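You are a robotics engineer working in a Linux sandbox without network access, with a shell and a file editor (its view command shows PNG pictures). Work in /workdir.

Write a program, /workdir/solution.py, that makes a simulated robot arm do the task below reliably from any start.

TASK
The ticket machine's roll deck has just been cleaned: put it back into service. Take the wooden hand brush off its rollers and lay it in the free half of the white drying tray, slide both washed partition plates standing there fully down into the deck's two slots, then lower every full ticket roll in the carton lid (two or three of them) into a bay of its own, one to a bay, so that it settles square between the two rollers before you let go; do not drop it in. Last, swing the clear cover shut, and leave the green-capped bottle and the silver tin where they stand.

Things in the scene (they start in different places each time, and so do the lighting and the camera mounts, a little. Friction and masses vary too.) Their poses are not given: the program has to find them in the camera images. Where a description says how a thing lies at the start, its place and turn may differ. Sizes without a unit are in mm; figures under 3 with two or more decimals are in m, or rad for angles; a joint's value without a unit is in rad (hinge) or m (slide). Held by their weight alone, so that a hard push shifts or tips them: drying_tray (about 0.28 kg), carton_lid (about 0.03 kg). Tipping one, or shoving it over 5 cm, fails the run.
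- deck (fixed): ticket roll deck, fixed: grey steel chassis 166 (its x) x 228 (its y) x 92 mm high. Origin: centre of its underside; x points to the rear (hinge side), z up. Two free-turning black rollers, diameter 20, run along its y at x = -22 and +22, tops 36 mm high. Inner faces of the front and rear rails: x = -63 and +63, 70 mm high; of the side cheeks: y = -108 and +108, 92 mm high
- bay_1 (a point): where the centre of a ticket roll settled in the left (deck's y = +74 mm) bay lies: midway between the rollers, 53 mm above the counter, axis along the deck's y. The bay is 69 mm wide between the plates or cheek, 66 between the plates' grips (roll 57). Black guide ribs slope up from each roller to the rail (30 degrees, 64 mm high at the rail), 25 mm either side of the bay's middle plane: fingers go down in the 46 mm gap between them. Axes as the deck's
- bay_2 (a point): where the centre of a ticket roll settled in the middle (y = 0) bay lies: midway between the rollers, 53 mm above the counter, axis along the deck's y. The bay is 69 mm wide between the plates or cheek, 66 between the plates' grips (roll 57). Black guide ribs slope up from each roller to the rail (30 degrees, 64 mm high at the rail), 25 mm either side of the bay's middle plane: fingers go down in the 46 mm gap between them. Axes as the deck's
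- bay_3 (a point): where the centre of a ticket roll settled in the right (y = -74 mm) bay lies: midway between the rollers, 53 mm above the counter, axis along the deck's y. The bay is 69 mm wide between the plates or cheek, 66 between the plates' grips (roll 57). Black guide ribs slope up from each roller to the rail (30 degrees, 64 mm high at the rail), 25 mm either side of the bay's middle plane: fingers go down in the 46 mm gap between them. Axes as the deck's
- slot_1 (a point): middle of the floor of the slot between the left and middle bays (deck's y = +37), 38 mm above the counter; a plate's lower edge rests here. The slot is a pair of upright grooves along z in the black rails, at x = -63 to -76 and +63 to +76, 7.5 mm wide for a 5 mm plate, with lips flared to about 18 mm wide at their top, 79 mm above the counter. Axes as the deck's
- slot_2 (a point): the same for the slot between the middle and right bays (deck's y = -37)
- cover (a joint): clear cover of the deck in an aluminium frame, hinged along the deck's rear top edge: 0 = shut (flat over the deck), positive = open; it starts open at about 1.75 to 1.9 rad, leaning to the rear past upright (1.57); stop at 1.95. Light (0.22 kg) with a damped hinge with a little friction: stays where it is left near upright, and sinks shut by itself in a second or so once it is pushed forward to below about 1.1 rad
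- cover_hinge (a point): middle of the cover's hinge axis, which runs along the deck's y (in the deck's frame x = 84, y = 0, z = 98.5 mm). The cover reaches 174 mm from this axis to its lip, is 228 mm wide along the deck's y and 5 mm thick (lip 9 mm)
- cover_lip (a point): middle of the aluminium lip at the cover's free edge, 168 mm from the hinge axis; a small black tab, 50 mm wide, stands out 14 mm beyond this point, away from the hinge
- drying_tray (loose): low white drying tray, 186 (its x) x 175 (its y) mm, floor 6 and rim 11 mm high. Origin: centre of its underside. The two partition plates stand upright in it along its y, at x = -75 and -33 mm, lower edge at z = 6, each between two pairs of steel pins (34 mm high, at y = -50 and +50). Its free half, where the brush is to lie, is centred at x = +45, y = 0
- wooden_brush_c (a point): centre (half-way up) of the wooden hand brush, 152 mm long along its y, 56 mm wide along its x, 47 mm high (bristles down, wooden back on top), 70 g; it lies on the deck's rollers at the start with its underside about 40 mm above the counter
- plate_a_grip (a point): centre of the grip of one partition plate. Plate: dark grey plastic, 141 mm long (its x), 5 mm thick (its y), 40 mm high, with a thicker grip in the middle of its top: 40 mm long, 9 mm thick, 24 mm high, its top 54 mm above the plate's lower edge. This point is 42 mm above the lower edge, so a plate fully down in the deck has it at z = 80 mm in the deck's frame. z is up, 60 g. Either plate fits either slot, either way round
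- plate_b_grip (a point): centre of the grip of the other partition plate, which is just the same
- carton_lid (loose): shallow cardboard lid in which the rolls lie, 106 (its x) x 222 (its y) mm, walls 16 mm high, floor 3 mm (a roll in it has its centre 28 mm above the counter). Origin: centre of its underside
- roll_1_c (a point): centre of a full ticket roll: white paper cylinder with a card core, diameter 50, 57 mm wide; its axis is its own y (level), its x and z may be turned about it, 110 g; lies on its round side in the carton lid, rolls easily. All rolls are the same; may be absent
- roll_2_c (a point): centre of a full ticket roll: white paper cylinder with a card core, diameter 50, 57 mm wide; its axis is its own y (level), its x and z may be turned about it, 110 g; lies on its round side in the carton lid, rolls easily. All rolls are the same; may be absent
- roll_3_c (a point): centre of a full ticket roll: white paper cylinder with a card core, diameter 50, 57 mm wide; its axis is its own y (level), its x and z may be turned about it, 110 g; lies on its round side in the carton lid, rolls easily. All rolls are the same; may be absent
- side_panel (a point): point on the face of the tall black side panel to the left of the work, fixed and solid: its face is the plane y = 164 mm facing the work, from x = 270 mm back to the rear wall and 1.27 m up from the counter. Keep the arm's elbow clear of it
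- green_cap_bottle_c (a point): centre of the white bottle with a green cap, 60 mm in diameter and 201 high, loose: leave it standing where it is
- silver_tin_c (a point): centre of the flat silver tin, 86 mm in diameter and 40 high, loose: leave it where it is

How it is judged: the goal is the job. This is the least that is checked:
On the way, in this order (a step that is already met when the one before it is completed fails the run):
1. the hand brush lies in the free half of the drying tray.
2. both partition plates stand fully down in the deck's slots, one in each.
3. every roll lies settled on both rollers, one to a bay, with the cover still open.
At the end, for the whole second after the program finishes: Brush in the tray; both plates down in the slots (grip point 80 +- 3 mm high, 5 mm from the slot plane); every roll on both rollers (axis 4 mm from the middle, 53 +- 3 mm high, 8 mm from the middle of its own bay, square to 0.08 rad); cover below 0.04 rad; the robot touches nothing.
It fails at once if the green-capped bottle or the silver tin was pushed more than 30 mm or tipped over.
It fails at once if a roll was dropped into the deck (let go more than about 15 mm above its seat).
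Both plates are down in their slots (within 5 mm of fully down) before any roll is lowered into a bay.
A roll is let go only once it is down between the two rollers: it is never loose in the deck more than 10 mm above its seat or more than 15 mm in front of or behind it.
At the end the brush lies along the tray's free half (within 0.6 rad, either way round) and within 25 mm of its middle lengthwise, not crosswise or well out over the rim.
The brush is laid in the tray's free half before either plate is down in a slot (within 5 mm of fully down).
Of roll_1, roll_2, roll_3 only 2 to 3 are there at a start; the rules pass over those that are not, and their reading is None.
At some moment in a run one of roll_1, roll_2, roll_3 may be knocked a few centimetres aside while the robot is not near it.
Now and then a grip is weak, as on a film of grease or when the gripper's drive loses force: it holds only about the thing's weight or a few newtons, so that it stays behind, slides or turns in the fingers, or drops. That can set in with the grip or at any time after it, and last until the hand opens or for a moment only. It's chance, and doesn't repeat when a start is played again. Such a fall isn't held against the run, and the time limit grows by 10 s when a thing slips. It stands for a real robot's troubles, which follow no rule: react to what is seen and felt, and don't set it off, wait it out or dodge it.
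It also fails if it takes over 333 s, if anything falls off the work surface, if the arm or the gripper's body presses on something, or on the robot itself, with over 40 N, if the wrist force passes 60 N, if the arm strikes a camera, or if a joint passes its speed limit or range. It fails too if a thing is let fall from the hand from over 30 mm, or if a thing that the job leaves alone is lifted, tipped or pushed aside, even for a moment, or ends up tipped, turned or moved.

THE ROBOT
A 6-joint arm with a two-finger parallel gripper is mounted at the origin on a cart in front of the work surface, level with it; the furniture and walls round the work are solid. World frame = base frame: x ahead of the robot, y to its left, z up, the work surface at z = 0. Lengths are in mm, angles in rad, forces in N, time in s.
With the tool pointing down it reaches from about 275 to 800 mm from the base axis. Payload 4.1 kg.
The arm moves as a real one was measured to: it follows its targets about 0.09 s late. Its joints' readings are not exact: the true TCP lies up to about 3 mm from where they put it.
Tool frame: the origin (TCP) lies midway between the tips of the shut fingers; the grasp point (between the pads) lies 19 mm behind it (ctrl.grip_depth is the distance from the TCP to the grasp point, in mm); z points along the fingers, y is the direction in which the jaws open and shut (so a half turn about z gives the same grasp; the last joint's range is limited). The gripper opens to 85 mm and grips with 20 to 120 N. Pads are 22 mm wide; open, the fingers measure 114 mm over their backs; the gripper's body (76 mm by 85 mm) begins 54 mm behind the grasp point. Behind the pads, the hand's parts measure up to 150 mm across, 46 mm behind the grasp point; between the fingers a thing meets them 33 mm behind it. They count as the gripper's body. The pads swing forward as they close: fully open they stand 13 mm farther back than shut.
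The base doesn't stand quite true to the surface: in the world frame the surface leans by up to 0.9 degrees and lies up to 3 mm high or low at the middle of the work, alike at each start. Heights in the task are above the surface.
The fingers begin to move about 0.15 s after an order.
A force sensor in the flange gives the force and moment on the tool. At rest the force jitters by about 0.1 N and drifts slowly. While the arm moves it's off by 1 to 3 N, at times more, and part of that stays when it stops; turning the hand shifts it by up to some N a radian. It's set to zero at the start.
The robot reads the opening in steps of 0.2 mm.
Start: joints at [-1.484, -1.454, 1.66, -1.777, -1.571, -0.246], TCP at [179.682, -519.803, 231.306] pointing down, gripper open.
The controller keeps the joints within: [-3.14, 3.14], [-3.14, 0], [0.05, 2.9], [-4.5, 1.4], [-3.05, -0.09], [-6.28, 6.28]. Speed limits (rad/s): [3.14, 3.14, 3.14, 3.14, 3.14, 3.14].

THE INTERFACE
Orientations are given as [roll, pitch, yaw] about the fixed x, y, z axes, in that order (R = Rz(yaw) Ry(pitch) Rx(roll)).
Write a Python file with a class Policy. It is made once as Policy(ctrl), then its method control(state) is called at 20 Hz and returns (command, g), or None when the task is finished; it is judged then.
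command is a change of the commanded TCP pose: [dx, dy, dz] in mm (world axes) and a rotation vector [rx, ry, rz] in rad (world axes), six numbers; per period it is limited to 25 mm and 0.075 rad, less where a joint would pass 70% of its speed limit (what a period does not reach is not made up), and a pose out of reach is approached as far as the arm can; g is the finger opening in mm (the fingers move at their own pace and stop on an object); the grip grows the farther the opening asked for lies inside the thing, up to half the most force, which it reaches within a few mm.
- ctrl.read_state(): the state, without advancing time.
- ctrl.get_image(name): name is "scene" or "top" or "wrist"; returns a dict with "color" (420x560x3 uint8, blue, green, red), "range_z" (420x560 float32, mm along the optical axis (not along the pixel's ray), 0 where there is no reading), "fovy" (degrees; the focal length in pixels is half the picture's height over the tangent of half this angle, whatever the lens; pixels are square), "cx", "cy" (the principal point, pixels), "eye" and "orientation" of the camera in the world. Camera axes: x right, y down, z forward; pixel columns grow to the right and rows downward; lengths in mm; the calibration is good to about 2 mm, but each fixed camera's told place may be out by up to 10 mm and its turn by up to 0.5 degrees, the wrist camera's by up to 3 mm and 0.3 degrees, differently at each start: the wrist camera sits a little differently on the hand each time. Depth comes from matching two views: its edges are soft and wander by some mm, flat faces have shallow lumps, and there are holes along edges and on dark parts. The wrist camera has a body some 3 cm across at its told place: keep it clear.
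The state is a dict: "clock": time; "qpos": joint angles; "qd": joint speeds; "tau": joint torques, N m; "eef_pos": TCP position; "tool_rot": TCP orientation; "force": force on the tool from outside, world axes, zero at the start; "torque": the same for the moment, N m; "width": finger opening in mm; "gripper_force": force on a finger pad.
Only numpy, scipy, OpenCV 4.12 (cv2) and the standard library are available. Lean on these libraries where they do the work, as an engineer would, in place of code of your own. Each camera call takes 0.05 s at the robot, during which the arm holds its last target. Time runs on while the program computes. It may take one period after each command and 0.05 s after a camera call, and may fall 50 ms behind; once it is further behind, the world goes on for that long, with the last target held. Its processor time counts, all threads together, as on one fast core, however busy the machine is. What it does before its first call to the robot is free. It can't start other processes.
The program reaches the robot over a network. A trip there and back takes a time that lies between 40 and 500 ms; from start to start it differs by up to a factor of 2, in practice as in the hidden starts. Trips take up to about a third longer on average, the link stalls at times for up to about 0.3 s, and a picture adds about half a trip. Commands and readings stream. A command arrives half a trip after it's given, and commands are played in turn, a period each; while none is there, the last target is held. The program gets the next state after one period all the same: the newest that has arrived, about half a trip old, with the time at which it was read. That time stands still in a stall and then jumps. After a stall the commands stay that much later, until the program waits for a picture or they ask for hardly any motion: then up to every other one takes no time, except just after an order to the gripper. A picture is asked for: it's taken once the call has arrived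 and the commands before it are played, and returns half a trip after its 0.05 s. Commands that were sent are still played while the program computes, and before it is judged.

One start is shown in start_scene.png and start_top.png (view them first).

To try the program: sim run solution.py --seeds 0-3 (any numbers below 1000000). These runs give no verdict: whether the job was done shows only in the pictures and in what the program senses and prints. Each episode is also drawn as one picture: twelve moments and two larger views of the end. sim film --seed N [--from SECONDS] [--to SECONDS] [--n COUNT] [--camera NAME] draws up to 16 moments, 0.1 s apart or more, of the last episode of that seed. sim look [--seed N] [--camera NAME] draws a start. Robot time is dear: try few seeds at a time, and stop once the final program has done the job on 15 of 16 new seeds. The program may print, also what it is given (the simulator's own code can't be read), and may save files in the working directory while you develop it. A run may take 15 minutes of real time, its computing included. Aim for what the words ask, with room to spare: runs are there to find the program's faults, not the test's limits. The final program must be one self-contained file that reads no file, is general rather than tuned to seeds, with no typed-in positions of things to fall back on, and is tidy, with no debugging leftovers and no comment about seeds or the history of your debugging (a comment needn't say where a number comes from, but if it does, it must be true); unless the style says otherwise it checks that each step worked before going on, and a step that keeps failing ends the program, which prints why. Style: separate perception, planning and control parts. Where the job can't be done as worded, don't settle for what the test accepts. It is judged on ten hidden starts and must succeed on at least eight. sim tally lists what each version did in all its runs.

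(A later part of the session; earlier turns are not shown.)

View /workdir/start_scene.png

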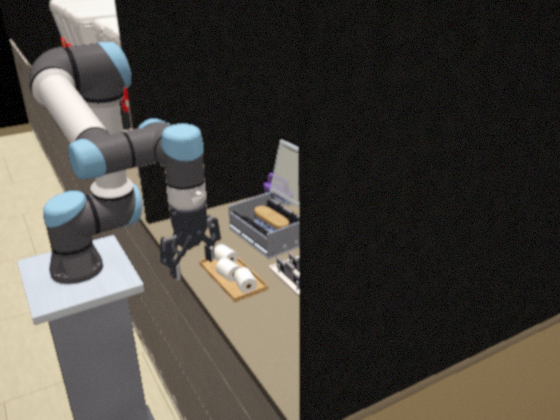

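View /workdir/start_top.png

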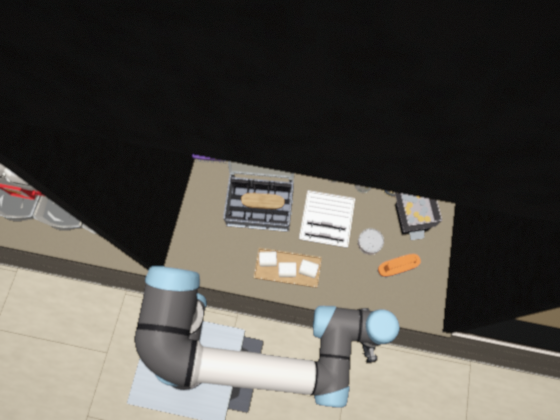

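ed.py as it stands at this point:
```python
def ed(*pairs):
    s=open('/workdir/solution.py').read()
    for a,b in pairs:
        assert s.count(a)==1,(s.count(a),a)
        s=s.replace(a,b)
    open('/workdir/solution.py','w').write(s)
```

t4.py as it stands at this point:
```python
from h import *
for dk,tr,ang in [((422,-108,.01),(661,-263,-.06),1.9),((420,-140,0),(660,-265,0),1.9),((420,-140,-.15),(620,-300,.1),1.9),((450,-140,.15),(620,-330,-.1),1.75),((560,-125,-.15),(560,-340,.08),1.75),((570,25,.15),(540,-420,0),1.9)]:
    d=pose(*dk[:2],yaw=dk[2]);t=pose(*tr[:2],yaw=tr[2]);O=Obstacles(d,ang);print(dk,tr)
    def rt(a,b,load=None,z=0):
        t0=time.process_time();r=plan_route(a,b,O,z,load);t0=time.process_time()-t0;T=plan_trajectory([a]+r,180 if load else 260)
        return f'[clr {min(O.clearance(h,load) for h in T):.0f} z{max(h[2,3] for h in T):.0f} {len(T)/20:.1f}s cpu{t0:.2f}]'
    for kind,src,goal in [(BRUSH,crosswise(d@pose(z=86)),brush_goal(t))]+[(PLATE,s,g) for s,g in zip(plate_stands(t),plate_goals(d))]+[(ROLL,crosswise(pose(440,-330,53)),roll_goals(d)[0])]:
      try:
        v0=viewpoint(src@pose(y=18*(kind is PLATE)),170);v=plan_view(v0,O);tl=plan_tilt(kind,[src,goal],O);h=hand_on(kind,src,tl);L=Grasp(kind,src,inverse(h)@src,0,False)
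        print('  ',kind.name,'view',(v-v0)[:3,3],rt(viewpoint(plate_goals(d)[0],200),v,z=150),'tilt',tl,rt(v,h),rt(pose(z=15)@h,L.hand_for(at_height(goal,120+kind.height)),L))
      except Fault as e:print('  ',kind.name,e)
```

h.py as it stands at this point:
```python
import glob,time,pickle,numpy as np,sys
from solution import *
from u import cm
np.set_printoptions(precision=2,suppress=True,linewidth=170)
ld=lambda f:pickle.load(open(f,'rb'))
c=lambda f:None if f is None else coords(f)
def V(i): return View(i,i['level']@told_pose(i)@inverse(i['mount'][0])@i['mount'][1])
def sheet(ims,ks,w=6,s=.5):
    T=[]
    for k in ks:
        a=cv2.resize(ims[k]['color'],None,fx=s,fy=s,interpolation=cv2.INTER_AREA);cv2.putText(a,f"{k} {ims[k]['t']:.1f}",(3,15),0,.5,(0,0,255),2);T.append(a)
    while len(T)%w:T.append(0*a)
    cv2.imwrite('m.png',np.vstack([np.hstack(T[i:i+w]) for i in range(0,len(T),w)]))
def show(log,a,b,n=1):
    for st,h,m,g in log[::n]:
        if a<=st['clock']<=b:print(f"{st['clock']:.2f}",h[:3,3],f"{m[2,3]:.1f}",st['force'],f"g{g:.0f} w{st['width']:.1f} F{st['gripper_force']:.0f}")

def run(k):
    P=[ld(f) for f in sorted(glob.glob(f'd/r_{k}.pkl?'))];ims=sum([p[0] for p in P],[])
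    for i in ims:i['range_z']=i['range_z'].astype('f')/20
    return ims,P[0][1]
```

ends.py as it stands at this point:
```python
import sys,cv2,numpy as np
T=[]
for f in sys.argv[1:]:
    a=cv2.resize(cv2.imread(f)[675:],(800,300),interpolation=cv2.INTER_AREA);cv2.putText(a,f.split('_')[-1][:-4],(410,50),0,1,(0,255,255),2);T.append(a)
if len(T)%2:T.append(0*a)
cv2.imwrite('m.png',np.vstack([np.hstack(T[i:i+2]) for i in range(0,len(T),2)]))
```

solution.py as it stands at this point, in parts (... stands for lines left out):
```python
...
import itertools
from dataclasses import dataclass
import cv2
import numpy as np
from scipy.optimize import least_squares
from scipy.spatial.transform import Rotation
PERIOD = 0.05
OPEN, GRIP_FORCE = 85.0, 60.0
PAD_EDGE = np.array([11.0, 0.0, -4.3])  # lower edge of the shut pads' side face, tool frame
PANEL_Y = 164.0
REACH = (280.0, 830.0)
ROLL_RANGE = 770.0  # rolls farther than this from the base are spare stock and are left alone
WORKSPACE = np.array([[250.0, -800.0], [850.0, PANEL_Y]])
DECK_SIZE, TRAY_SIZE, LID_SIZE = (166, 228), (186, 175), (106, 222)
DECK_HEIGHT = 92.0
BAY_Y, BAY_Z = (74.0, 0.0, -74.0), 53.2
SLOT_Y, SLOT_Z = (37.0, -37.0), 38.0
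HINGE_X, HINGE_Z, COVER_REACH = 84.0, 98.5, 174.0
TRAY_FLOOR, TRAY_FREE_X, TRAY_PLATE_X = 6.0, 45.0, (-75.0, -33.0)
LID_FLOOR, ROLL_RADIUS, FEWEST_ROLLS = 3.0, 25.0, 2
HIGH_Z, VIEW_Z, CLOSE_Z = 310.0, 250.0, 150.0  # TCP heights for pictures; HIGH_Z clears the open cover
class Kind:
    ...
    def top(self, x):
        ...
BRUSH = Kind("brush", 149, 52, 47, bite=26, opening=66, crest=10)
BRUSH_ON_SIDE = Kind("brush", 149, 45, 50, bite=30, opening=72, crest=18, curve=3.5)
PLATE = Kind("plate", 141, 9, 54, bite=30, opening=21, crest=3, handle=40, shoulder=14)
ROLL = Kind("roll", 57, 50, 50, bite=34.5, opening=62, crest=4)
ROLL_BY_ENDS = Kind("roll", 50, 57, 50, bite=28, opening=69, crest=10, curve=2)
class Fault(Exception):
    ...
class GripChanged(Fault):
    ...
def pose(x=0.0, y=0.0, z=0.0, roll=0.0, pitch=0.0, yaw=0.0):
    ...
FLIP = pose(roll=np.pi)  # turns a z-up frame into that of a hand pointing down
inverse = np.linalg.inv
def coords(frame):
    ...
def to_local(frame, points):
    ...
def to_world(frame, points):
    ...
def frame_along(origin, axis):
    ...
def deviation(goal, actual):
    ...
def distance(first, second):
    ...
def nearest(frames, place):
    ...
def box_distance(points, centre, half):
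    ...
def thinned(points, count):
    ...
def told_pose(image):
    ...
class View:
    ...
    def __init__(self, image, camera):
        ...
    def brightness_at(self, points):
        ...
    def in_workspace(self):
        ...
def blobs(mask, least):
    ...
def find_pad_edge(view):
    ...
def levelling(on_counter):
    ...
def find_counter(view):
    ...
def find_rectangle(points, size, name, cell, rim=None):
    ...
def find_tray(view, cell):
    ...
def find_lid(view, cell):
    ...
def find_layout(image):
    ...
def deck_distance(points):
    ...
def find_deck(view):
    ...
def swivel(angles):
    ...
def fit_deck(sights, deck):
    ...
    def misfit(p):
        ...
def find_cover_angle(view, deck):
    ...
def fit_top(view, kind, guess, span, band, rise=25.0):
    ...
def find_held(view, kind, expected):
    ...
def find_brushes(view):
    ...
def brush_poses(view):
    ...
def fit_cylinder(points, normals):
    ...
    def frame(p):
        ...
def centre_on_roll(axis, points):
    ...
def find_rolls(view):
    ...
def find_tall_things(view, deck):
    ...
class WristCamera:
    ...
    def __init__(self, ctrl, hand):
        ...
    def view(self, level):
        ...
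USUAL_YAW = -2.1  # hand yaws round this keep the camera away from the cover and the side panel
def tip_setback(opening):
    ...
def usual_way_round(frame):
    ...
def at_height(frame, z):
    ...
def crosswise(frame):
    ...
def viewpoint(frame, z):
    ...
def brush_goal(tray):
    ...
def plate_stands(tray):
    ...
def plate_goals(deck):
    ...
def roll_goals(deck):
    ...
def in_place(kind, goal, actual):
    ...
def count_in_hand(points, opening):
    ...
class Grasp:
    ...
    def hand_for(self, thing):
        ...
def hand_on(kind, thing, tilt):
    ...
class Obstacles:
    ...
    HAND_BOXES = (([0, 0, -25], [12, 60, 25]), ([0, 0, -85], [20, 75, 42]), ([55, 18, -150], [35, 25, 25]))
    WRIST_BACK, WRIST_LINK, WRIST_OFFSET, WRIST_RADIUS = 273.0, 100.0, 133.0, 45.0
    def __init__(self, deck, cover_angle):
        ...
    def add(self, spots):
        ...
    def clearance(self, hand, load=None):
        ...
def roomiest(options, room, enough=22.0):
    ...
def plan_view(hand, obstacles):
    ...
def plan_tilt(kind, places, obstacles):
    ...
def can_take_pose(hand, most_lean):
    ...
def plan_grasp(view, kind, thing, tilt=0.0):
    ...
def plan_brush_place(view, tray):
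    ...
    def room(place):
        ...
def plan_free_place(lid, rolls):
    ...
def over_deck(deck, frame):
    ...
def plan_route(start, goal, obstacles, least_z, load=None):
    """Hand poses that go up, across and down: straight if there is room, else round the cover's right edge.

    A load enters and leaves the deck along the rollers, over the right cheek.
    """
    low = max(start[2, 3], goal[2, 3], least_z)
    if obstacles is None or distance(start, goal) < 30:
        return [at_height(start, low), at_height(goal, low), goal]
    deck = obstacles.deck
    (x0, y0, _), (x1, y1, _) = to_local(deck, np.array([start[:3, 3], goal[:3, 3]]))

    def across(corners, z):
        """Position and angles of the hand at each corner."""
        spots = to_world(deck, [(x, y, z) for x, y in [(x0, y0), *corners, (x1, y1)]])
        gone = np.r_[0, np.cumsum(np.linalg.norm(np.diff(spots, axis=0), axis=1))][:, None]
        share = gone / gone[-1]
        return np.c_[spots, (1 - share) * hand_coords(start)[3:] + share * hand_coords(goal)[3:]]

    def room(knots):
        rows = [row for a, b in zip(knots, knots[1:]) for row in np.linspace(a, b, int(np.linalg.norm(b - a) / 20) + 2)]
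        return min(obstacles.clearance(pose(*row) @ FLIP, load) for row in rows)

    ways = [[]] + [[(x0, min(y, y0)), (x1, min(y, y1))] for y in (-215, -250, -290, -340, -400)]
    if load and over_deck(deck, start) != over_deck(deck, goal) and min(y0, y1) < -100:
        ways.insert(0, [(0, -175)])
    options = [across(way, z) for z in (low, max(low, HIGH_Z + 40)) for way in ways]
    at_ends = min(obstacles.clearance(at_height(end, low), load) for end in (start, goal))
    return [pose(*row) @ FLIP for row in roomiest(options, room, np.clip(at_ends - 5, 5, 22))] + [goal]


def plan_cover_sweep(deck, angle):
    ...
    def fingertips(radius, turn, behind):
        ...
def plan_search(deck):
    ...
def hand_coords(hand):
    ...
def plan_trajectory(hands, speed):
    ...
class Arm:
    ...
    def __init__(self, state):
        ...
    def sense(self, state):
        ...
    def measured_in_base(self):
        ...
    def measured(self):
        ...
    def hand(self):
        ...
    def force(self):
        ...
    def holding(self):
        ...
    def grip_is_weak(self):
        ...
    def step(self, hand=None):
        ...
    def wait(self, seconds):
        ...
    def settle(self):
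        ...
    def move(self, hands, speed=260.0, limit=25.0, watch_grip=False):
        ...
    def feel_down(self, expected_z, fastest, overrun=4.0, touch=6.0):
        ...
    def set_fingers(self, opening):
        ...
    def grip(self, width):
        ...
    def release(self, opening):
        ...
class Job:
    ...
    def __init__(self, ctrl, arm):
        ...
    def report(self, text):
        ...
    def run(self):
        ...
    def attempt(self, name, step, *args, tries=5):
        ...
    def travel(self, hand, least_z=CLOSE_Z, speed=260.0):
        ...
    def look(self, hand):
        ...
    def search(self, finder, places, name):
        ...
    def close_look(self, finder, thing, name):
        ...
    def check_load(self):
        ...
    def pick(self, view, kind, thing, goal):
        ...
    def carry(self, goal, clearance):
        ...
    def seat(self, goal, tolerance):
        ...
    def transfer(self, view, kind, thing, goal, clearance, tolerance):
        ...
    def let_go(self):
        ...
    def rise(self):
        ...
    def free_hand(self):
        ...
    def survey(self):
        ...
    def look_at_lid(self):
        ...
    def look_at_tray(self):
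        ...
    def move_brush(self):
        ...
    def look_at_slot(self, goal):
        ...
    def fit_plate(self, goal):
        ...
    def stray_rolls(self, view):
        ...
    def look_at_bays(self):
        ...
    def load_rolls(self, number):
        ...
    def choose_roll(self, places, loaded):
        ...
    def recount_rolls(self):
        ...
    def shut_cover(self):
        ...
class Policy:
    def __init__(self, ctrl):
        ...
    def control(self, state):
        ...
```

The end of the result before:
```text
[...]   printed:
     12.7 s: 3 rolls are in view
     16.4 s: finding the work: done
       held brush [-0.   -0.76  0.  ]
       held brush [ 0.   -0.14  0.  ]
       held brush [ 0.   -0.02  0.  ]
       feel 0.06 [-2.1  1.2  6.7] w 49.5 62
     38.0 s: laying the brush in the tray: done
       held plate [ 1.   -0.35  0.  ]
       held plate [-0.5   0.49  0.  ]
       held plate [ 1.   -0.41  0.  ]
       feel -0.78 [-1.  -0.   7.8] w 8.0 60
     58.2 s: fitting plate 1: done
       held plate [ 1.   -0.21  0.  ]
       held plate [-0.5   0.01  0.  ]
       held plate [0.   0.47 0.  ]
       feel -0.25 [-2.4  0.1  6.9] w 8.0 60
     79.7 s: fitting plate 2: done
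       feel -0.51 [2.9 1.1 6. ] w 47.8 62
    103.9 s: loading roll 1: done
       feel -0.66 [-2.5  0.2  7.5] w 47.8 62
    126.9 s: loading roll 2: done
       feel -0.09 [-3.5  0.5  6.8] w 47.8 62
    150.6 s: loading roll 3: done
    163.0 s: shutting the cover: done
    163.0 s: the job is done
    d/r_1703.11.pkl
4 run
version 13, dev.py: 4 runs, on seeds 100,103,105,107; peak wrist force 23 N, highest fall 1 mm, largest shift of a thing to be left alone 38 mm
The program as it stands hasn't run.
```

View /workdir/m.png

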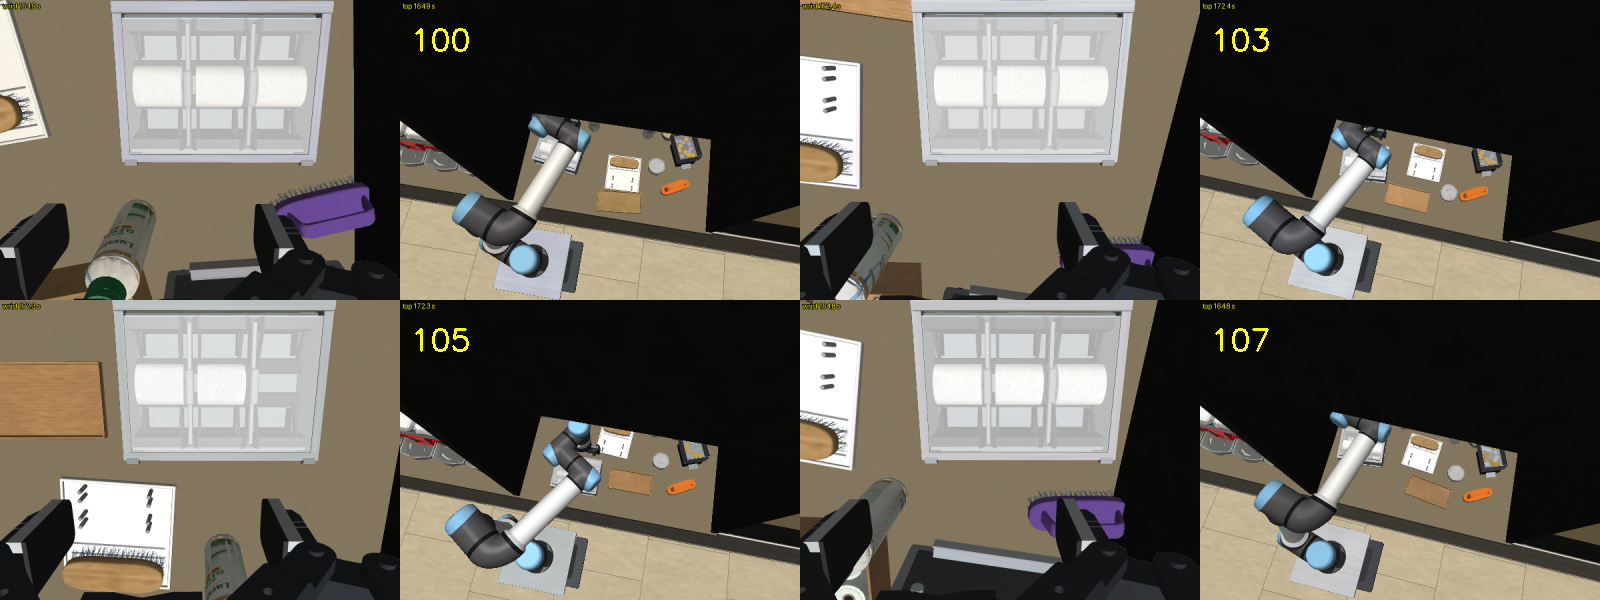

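```bash
cd /workdir; python3 - <<'E'
from ed import ed
ed(("""    def room(knots):
""","""    def room(knots):
        knots = [hand_coords(at_height(start, low)), *knots, hand_coords(at_height(goal, low))]
"""),
("np.clip(at_ends - 5, 5, 22))]","min(0.8 * abs(at_ends), 22))]"),
)
E
python3 t4.py | sed -n 1,10p; awk 'length>120' solution.py; python3 -c "
from h import *
for k in ['1708.13','1708.79']:
 ims,log=run(k)
 for i in ims[6:]:
  if i['hand'][2,3]>149 and i['hand'][1,3]<-240:
    v=V(i)
    try:l=c(find_lid(v,3))[[0,1,5]]
    except Fault:l=None
    print(round(i['t']),l,*[c(x)[:2] for x in find_rolls(v)])
"
sim run solution.py --seeds 200-207 > o1.txt; grep -v -e ': done' -e printed -e drawn o1.txt; sim tally | tail -1; python3 ends.py $(grep -o '/workdir/pics/.*png' o1.txt)
```

View /workdir/m.png

```text
(422, -108, 0.01) (661, -263, -0.06)
   brush view [0. 0. 0.] [clr 46 z200 1.8s cpu0.00] tilt 0.3 [clr 9 z170 1.1s cpu0.00] [clr 13 z138 3.9s cpu0.02]
   plate view [  0. -20.   0.] [clr 26 z200 2.4s cpu0.02] tilt 0.3 [clr 20 z170 1.2s cpu0.01] [clr 20 z145 3.6s cpu0.04]
   plate view [0. 0. 0.] [clr 19 z200 2.6s cpu0.03] tilt 0.4 [clr 19 z170 1.2s cpu0.00] [clr 20 z145 3.5s cpu0.03]
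   roll view [0. 0. 0.] [clr 58 z200 1.8s cpu0.01] tilt 0.0 [clr 83 z170 1.0s cpu0.00] [clr 34 z133 2.6s cpu0.02]
(420, -140, 0) (660, -265, 0)
   brush view [0. 0. 0.] [clr 46 z200 1.8s cpu0.01] tilt 0.3 [clr 9 z170 1.1s cpu0.00] [clr 13 z138 4.1s cpu0.04]
   plate the cover or something tall is in the hand's way
   plate view [  0. -40.   0.] [clr 32 z200 2.5s cpu0.02] tilt 0.4 [clr 10 z170 1.2s cpu0.00] [clr 19 z145 3.6s cpu0.02]
   roll view [0. 0. 0.] [clr 47 z200 1.8s cpu0.01] tilt 0.0 [clr 54 z170 1.0s cpu0.00] [clr 34 z133 2.5s cpu0.01]
12 [ 464.5  -387.5    -0.18] [ 452.21 -456.7 ] [ 465.54 -314.82]
16 [ 464.5  -378.5    -0.24] [ 467.65 -315.01]
40 [ 449.5  -279.5     0.03] [ 475.69 -309.98]
41 [ 452.5 -294.5    0. ] [ 475.43 -310.13]
65 [ 452.5 -294.5    0. ] [ 475.45 -310.31]
66 [ 482.5 -276.5    0. ]
89 [ 446.5  -381.5     0.03] [ 451.81 -451.43] [ 473.53 -309.7 ]
91 [ 446.5  -342.5     0.06] [ 474.67 -308.9 ]
107 [ 446.5  -381.5     0.03] [ 451.79 -451.58] [ 473.42 -309.36]
108 [ 446.5  -336.5     0.06] [ 474.65 -308.71]
130 [ 449.5  -381.5     0.03] [ 451.73 -451.64]
131 [ 449.5  -384.5    -0.03] [ 451.06 -452.18]
156 [ 449.5  -378.5     0.03] [ 420.9  -179.09]
157 [ 446.5  -381.5     0.03]
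11 [ 374.5  -309.5    -0.03] [ 370.47 -380.1 ] [ 352.35 -307.94] [ 371.8  -237.36]
15 [ 374.5  -309.5    -0.03] [ 369.67 -381.1 ] [ 352.1 -308.9] [ 371.27 -237.95]
35 [ 368.5  -315.5     0.03] [ 373.14 -387.42] [ 366.2  -329.26] [ 370.74 -239.25]
37 [ 371.5  -333.5     0.06] [ 373.36 -387.31] [ 366.25 -329.05]
57 [ 371.5  -330.5     0.06] [ 373.21 -387.68] [ 366.23 -329.08]
58 [ 386.5 -321.5    0. ]
78 [ 374.5  -312.5    -0.03] [ 373.93 -386.98] [ 366.88 -328.26] [ 371.71 -238.91]
101 [ 374.5  -306.5    -0.03] [ 374.02 -386.78] [ 366.92 -328.11]
102 [ 374.5  -306.5    -0.03] [ 373.88 -386.73] [ 366.99 -328.43]
118 [ 374.5  -306.5    -0.03] [ 374.06 -386.63] [ 367.35 -327.87]
119 [ 377.5  -306.5    -0.03] [ 373.9 -386.8] [ 367.3  -328.19]
139 [ 377.5  -306.5    -0.03] [ 373.97 -387.92]
141 [ 374.5  -312.5    -0.06] [ 373.4  -387.97]
seed 200: ran (172.82 s, 0.88 s of it while the program computed)
  peaks (forces smoothed over 0.04 s; joint_speed as a share of its limit): {'wrist_N': 17.95, 'joint_speed': 0.55}
     11.5 s: 2 rolls are in view
     43.1 s: fitting plate 1: the plate slid in the fingers as it was lifted
     77.8 s: fitting plate 2: the grip on the plate is weak
    171.2 s: the job is done
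seed 201: ran (177.74 s, 0.96 s of it while the program computed)
  peaks (forces smoothed over 0.04 s; joint_speed as a share of its limit): {'wrist_N': 14.76, 'joint_speed': 0.49}
     12.3 s: 3 rolls are in view
    133.0 s: loading roll 3: the roll slid in the fingers as it was lifted
    176.2 s: the job is done
seed 202: ran (168.26 s, 1.06 s of it while the program computed)
  peaks (forces smoothed over 0.04 s; joint_speed as a share of its limit): {'wrist_N': 12.45, 'joint_speed': 0.56}
     11.4 s: 3 rolls are in view
     41.0 s: fitting plate 1: the plate slid in the fingers as it was lifted
    141.2 s: carrying the roll: the grip is unsteady
    151.6 s: the grip on the roll had gone weak
    166.7 s: the job is done
seed 203: ran (141.85 s, 0.9 s of it while the program computed)
  peaks (forces smoothed over 0.04 s; joint_speed as a share of its limit): {'wrist_N': 19.35, 'joint_speed': 0.55}
     11.8 s: 2 rolls are in view
    140.3 s: the job is done
seed 204: ran (146.89 s, 0.88 s of it while the program computed)
  peaks (forces smoothed over 0.04 s; joint_speed as a share of its limit): {'wrist_N': 18.08, 'joint_speed': 0.54}
     12.0 s: 2 rolls are in view
    145.3 s: the job is done
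seed 205: ran (190.45 s, 1.31 s of it while the program computed)
  peaks (forces smoothed over 0.04 s; joint_speed as a share of its limit): {'wrist_N': 16.53, 'joint_speed': 0.52}
     12.6 s: 3 rolls are in view
     96.8 s: loading roll 1: the roll slid in the fingers as it was lifted
    188.8 s: the job is done
seed 206: ran (151.94 s, 0.89 s of it while the program computed)
  peaks (forces smoothed over 0.04 s; joint_speed as a share of its limit): {'wrist_N': 17.99, 'joint_speed': 0.55}
     12.3 s: 2 rolls are in view
     92.8 s: carrying the roll: the grip is unsteady
    102.5 s: the grip on the roll had gone weak
    117.5 s: carrying the roll: the grip is unsteady
    150.3 s: the job is done
seed 207: ran (157.18 s, 0.95 s of it while the program computed)
  peaks (forces smoothed over 0.04 s; joint_speed as a share of its limit): {'wrist_N': 19.48, 'joint_speed': 0.56}
     11.8 s: 2 rolls are in view
     42.8 s: fitting plate 1: the plate slid in the fingers as it was lifted
    155.6 s: the job is done
8 run
version 14, solution.py as it stands: 8 runs, on seeds 200-207; peak wrist force 20 N, highest fall 1 mm, largest shift of a thing to be left alone 74 mm
```

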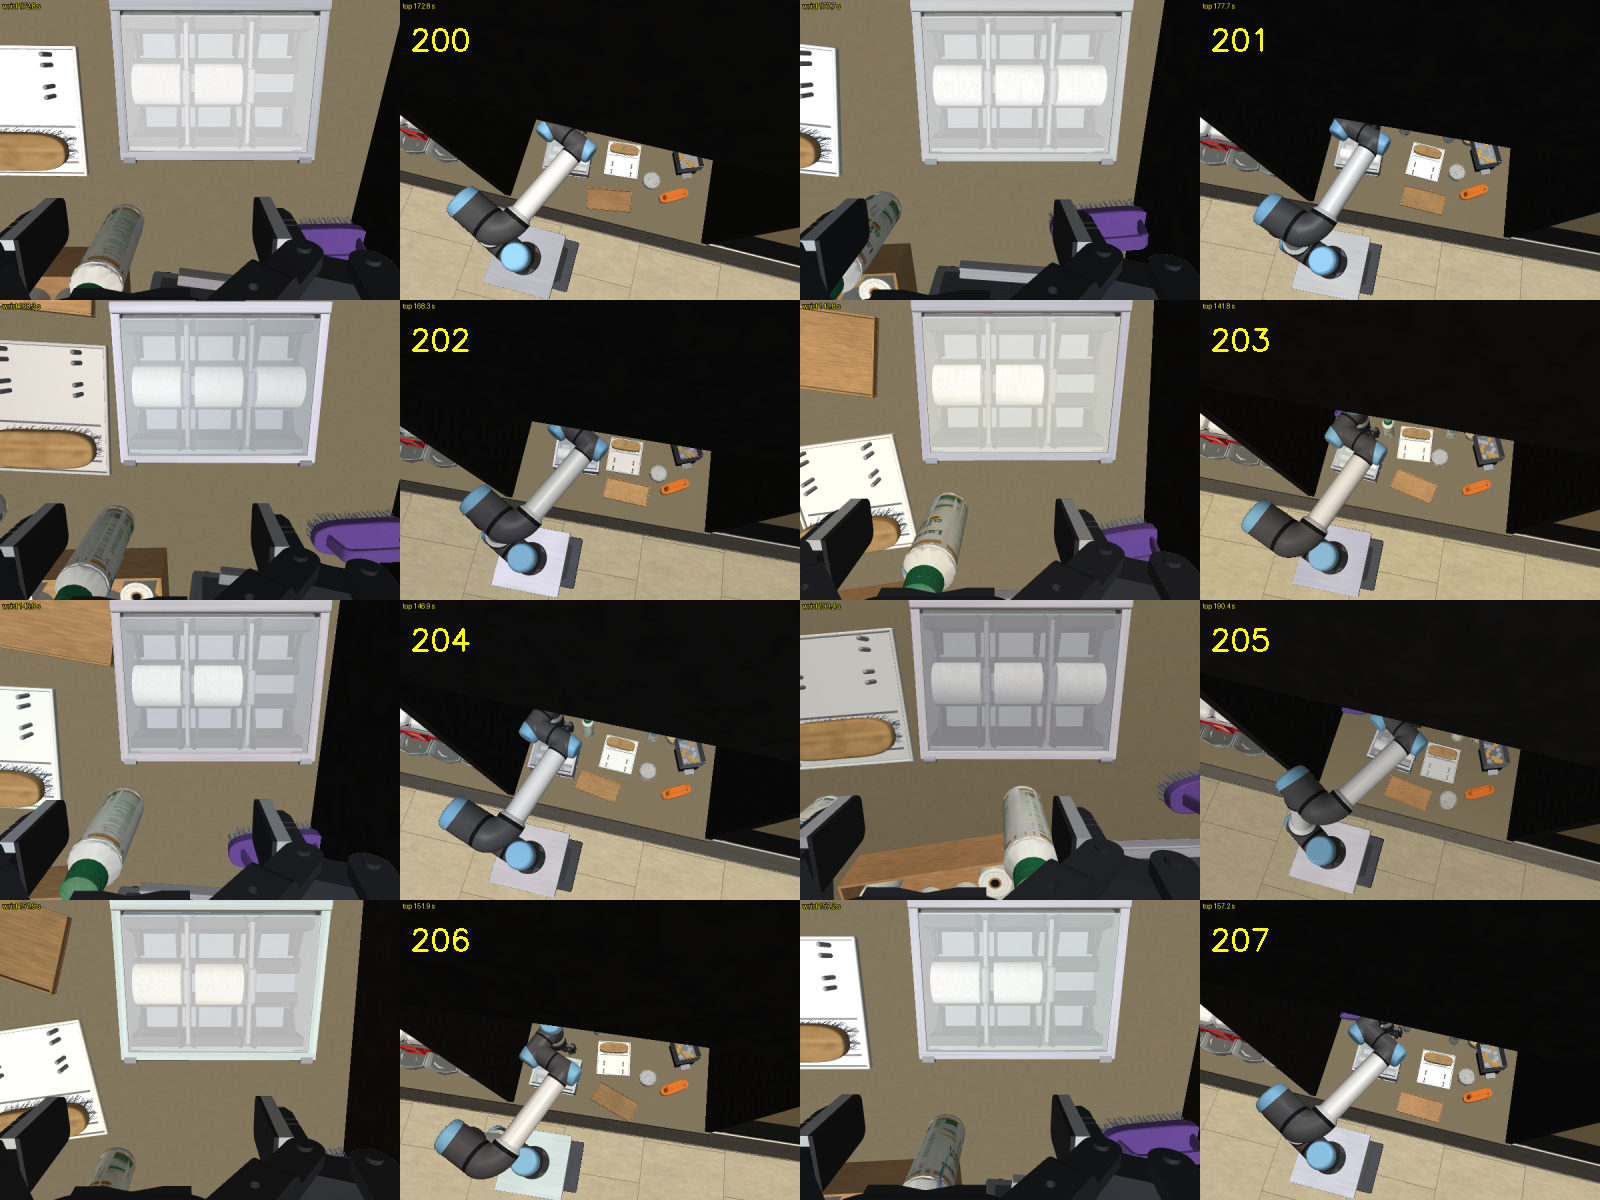

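```bash
cd /workdir; for s in 200 201 202 203 204 205 206 207; do sim look --seed $s --camera top | cut -d' ' -f2 | xargs -I{} cp {} d/s$s.png; done; python3 -c "
import cv2,glob,numpy as np
T=[]
for s in range(200,208):
  a=cv2.imread(f'd/s{s}.png');b=cv2.resize(cv2.imread(glob.glob(f'pics/film_*_{s}.png')[0])[675:,600:],(560,420))
  t=cv2.resize(np.hstack([x[150:320,230:450] for x in(a,b)]),None,fx=1.8,fy=1.8);cv2.putText(t,str(s),(300,30),0,1,(0,255,255),2);T.append(t)
cv2.imwrite('m.png',np.vstack([np.hstack(T[i:i+2]) for i in range(0,8,2)]))"; sim film --seed 206 --from 0 --to 120 --n 16 --camera top | cut -d' ' -f2 | xargs -I{} cp {} m2.png
```

View /workdir/m.png

View /workdir/m2.png

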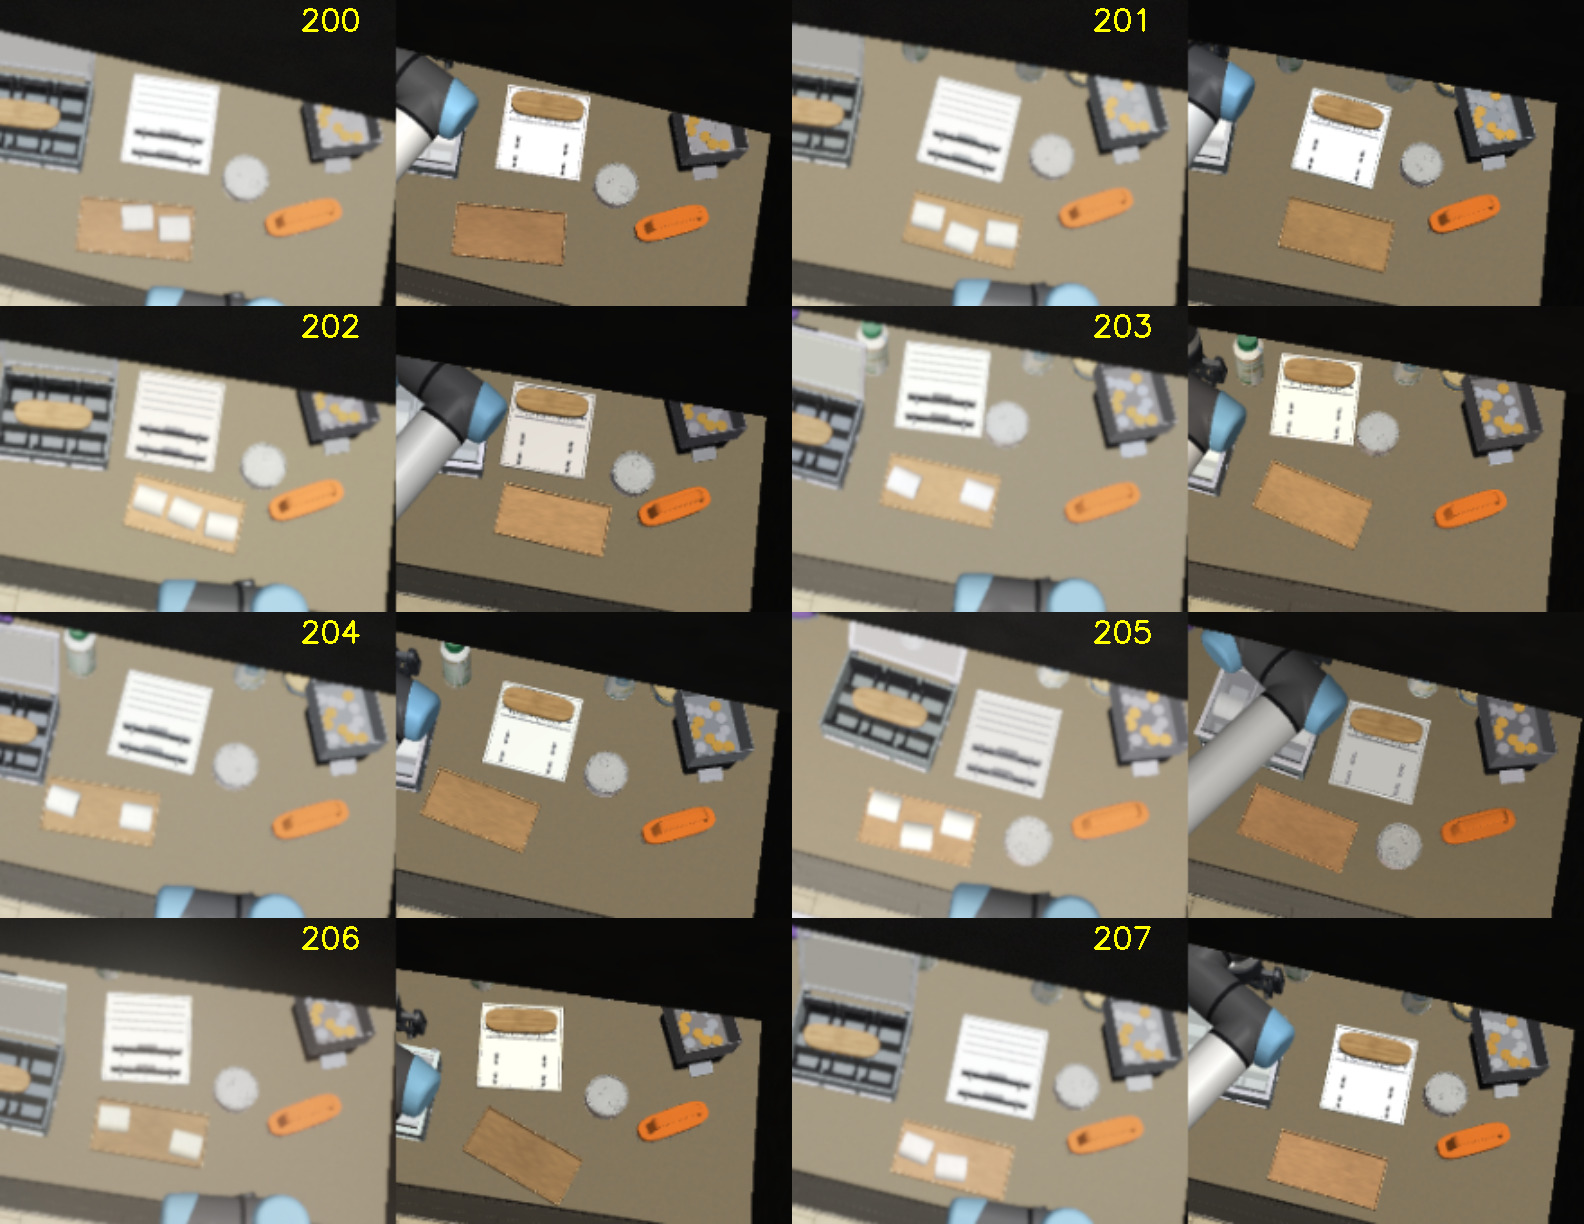

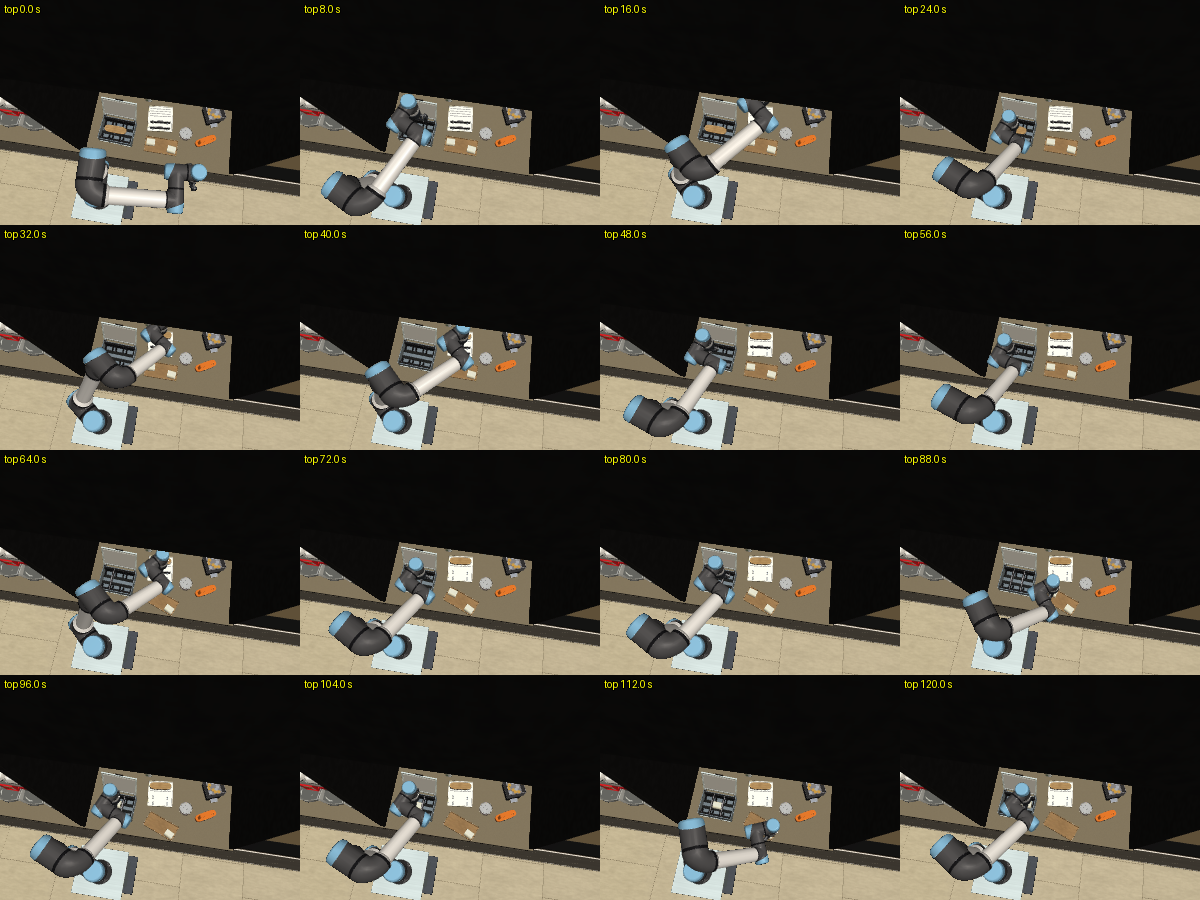

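```bash
cd /workdir; sim film --seed 206 --from 56 --to 63.5 --n 16 --camera scene | cut -d' ' -f2 | xargs -I{} cp {} m2.png; sim run solution.py --seeds 208-215 > o2.txt; grep -v -e ': done' -e printed -e drawn o2.txt; sim tally | tail -1; python3 ends.py $(grep -o '/workdir/pics/.*png' o2.txt)
```

View /workdir/m2.png

View /workdir/m.png

```text
seed 208: ran (164.38 s, 0.76 s of it while the program computed)
  peaks (forces smoothed over 0.04 s; joint_speed as a share of its limit): {'wrist_N': 13.89, 'joint_speed': 0.55}
     12.4 s: 3 rolls are in view
     45.4 s: carrying the plate: the grip is unsteady
    162.8 s: the job is done
seed 209: ran (143.06 s, 0.97 s of it while the program computed)
  peaks (forces smoothed over 0.04 s; joint_speed as a share of its limit): {'wrist_N': 14.27, 'joint_speed': 0.58}
     11.8 s: 2 rolls are in view
    141.5 s: the job is done
seed 210: ran (156.57 s, 0.95 s of it while the program computed)
  peaks (forces smoothed over 0.04 s; joint_speed as a share of its limit): {'wrist_N': 18.41, 'joint_speed': 0.54}
     11.7 s: 2 rolls are in view
     23.9 s: laying the brush in the tray: the brush slid in the fingers as it was lifted
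    154.9 s: the job is done
seed 211: ran (151.58 s, 0.81 s of it while the program computed)
  peaks (forces smoothed over 0.04 s; joint_speed as a share of its limit): {'wrist_N': 14.86, 'joint_speed': 0.56}
     13.0 s: 2 rolls are in view
    149.9 s: the job is done
seed 212: ran (143.73 s, 1.11 s of it while the program computed)
  peaks (forces smoothed over 0.04 s; joint_speed as a share of its limit): {'wrist_N': 13.81, 'joint_speed': 0.57}
     12.0 s: 2 rolls are in view
    142.2 s: the job is done
seed 213: ran (158.72 s, 1.02 s of it while the program computed)
  peaks (forces smoothed over 0.04 s; joint_speed as a share of its limit): {'wrist_N': 15.24, 'joint_speed': 0.57}
     12.2 s: 3 rolls are in view
    157.2 s: the job is done
seed 214: ran (165.41 s, 1.04 s of it while the program computed)
  peaks (forces smoothed over 0.04 s; joint_speed as a share of its limit): {'wrist_N': 23.78, 'joint_speed': 0.58}
     12.4 s: 3 rolls are in view
    163.8 s: the job is done
seed 215: ran (142.67 s, 1.24 s of it while the program computed)
  peaks (forces smoothed over 0.04 s; joint_speed as a share of its limit): {'wrist_N': 15.69, 'joint_speed': 0.55}
     12.0 s: 2 rolls are in view
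     44.5 s: carrying the plate: the grip is unsteady
    141.1 s: the job is done
8 run
version 14, solution.py as it stands: 16 runs, on seeds 200-215; peak wrist force 24 N, highest fall 2 mm, largest shift of a thing to be left alone 74 mm
```

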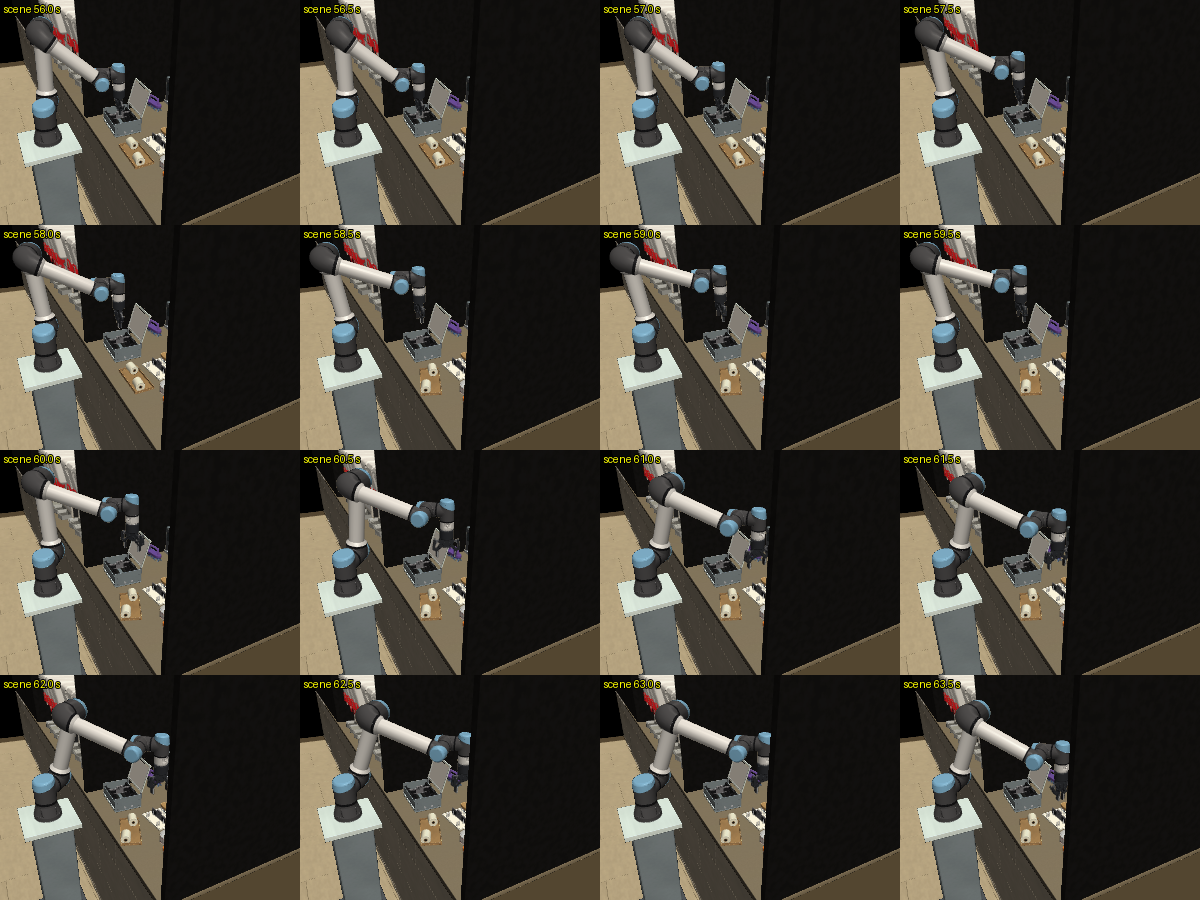

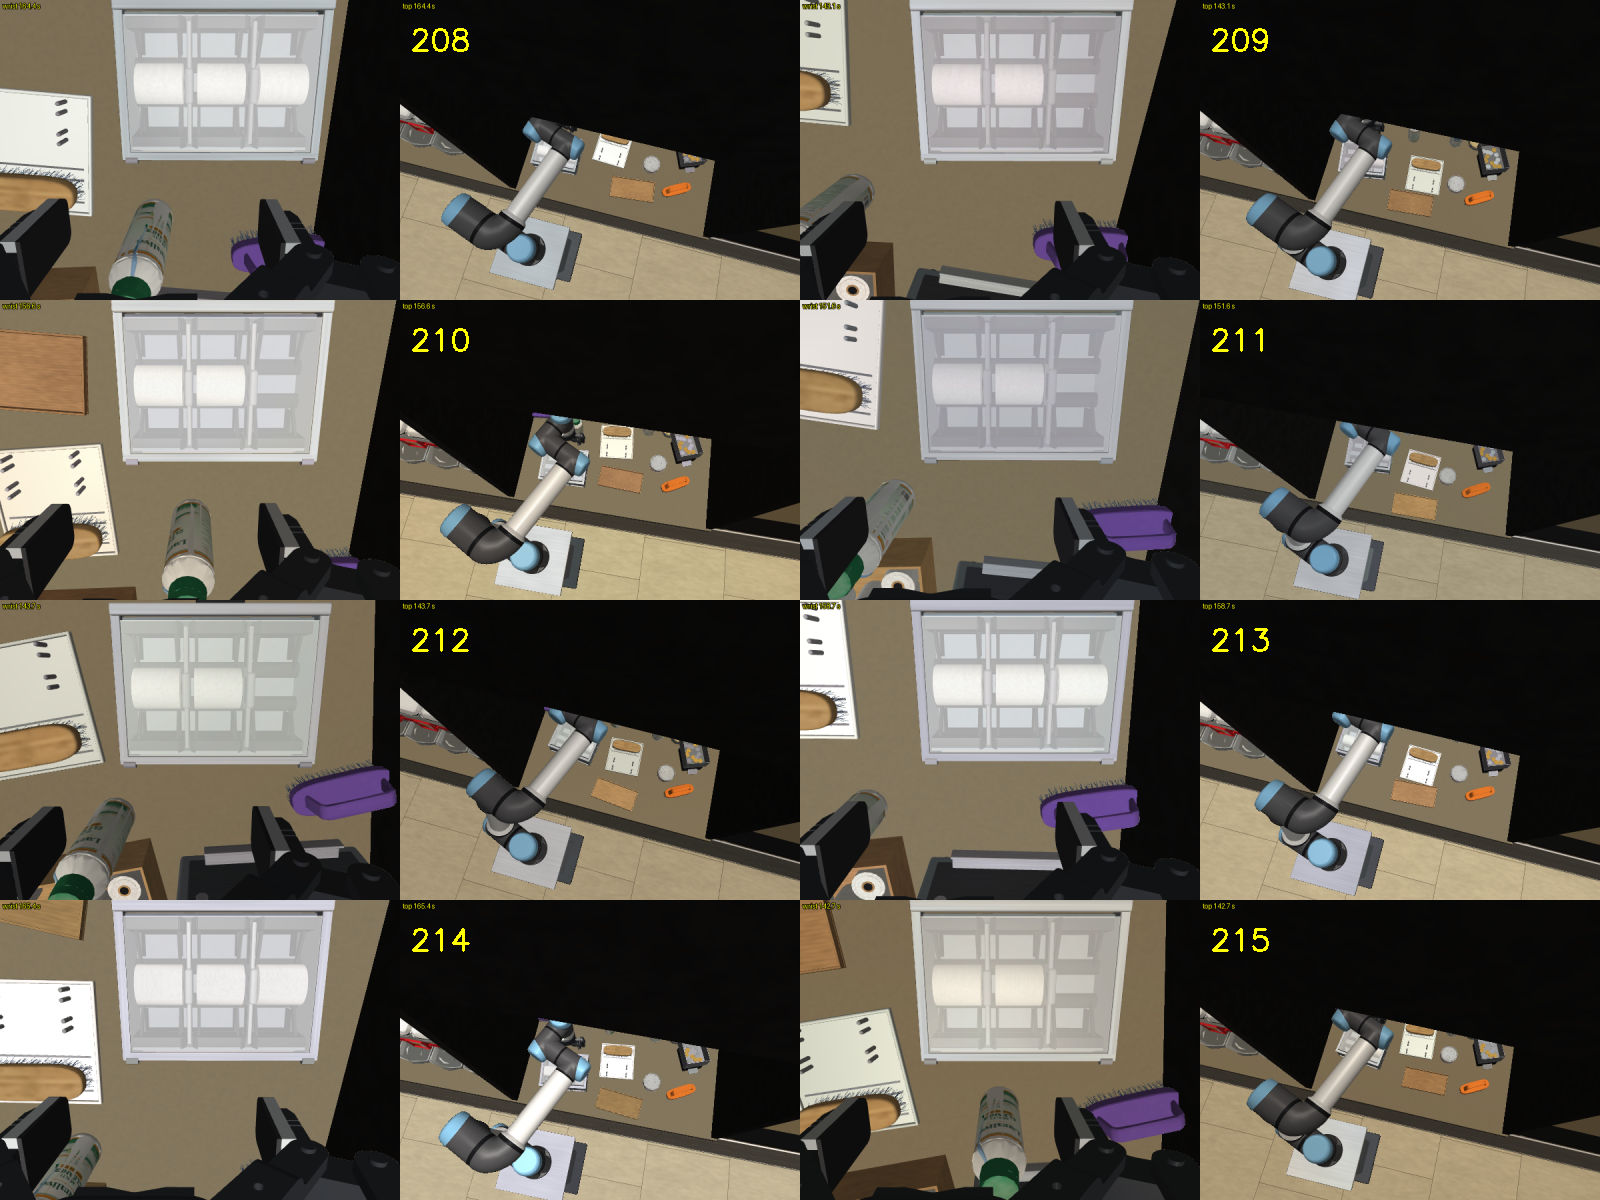

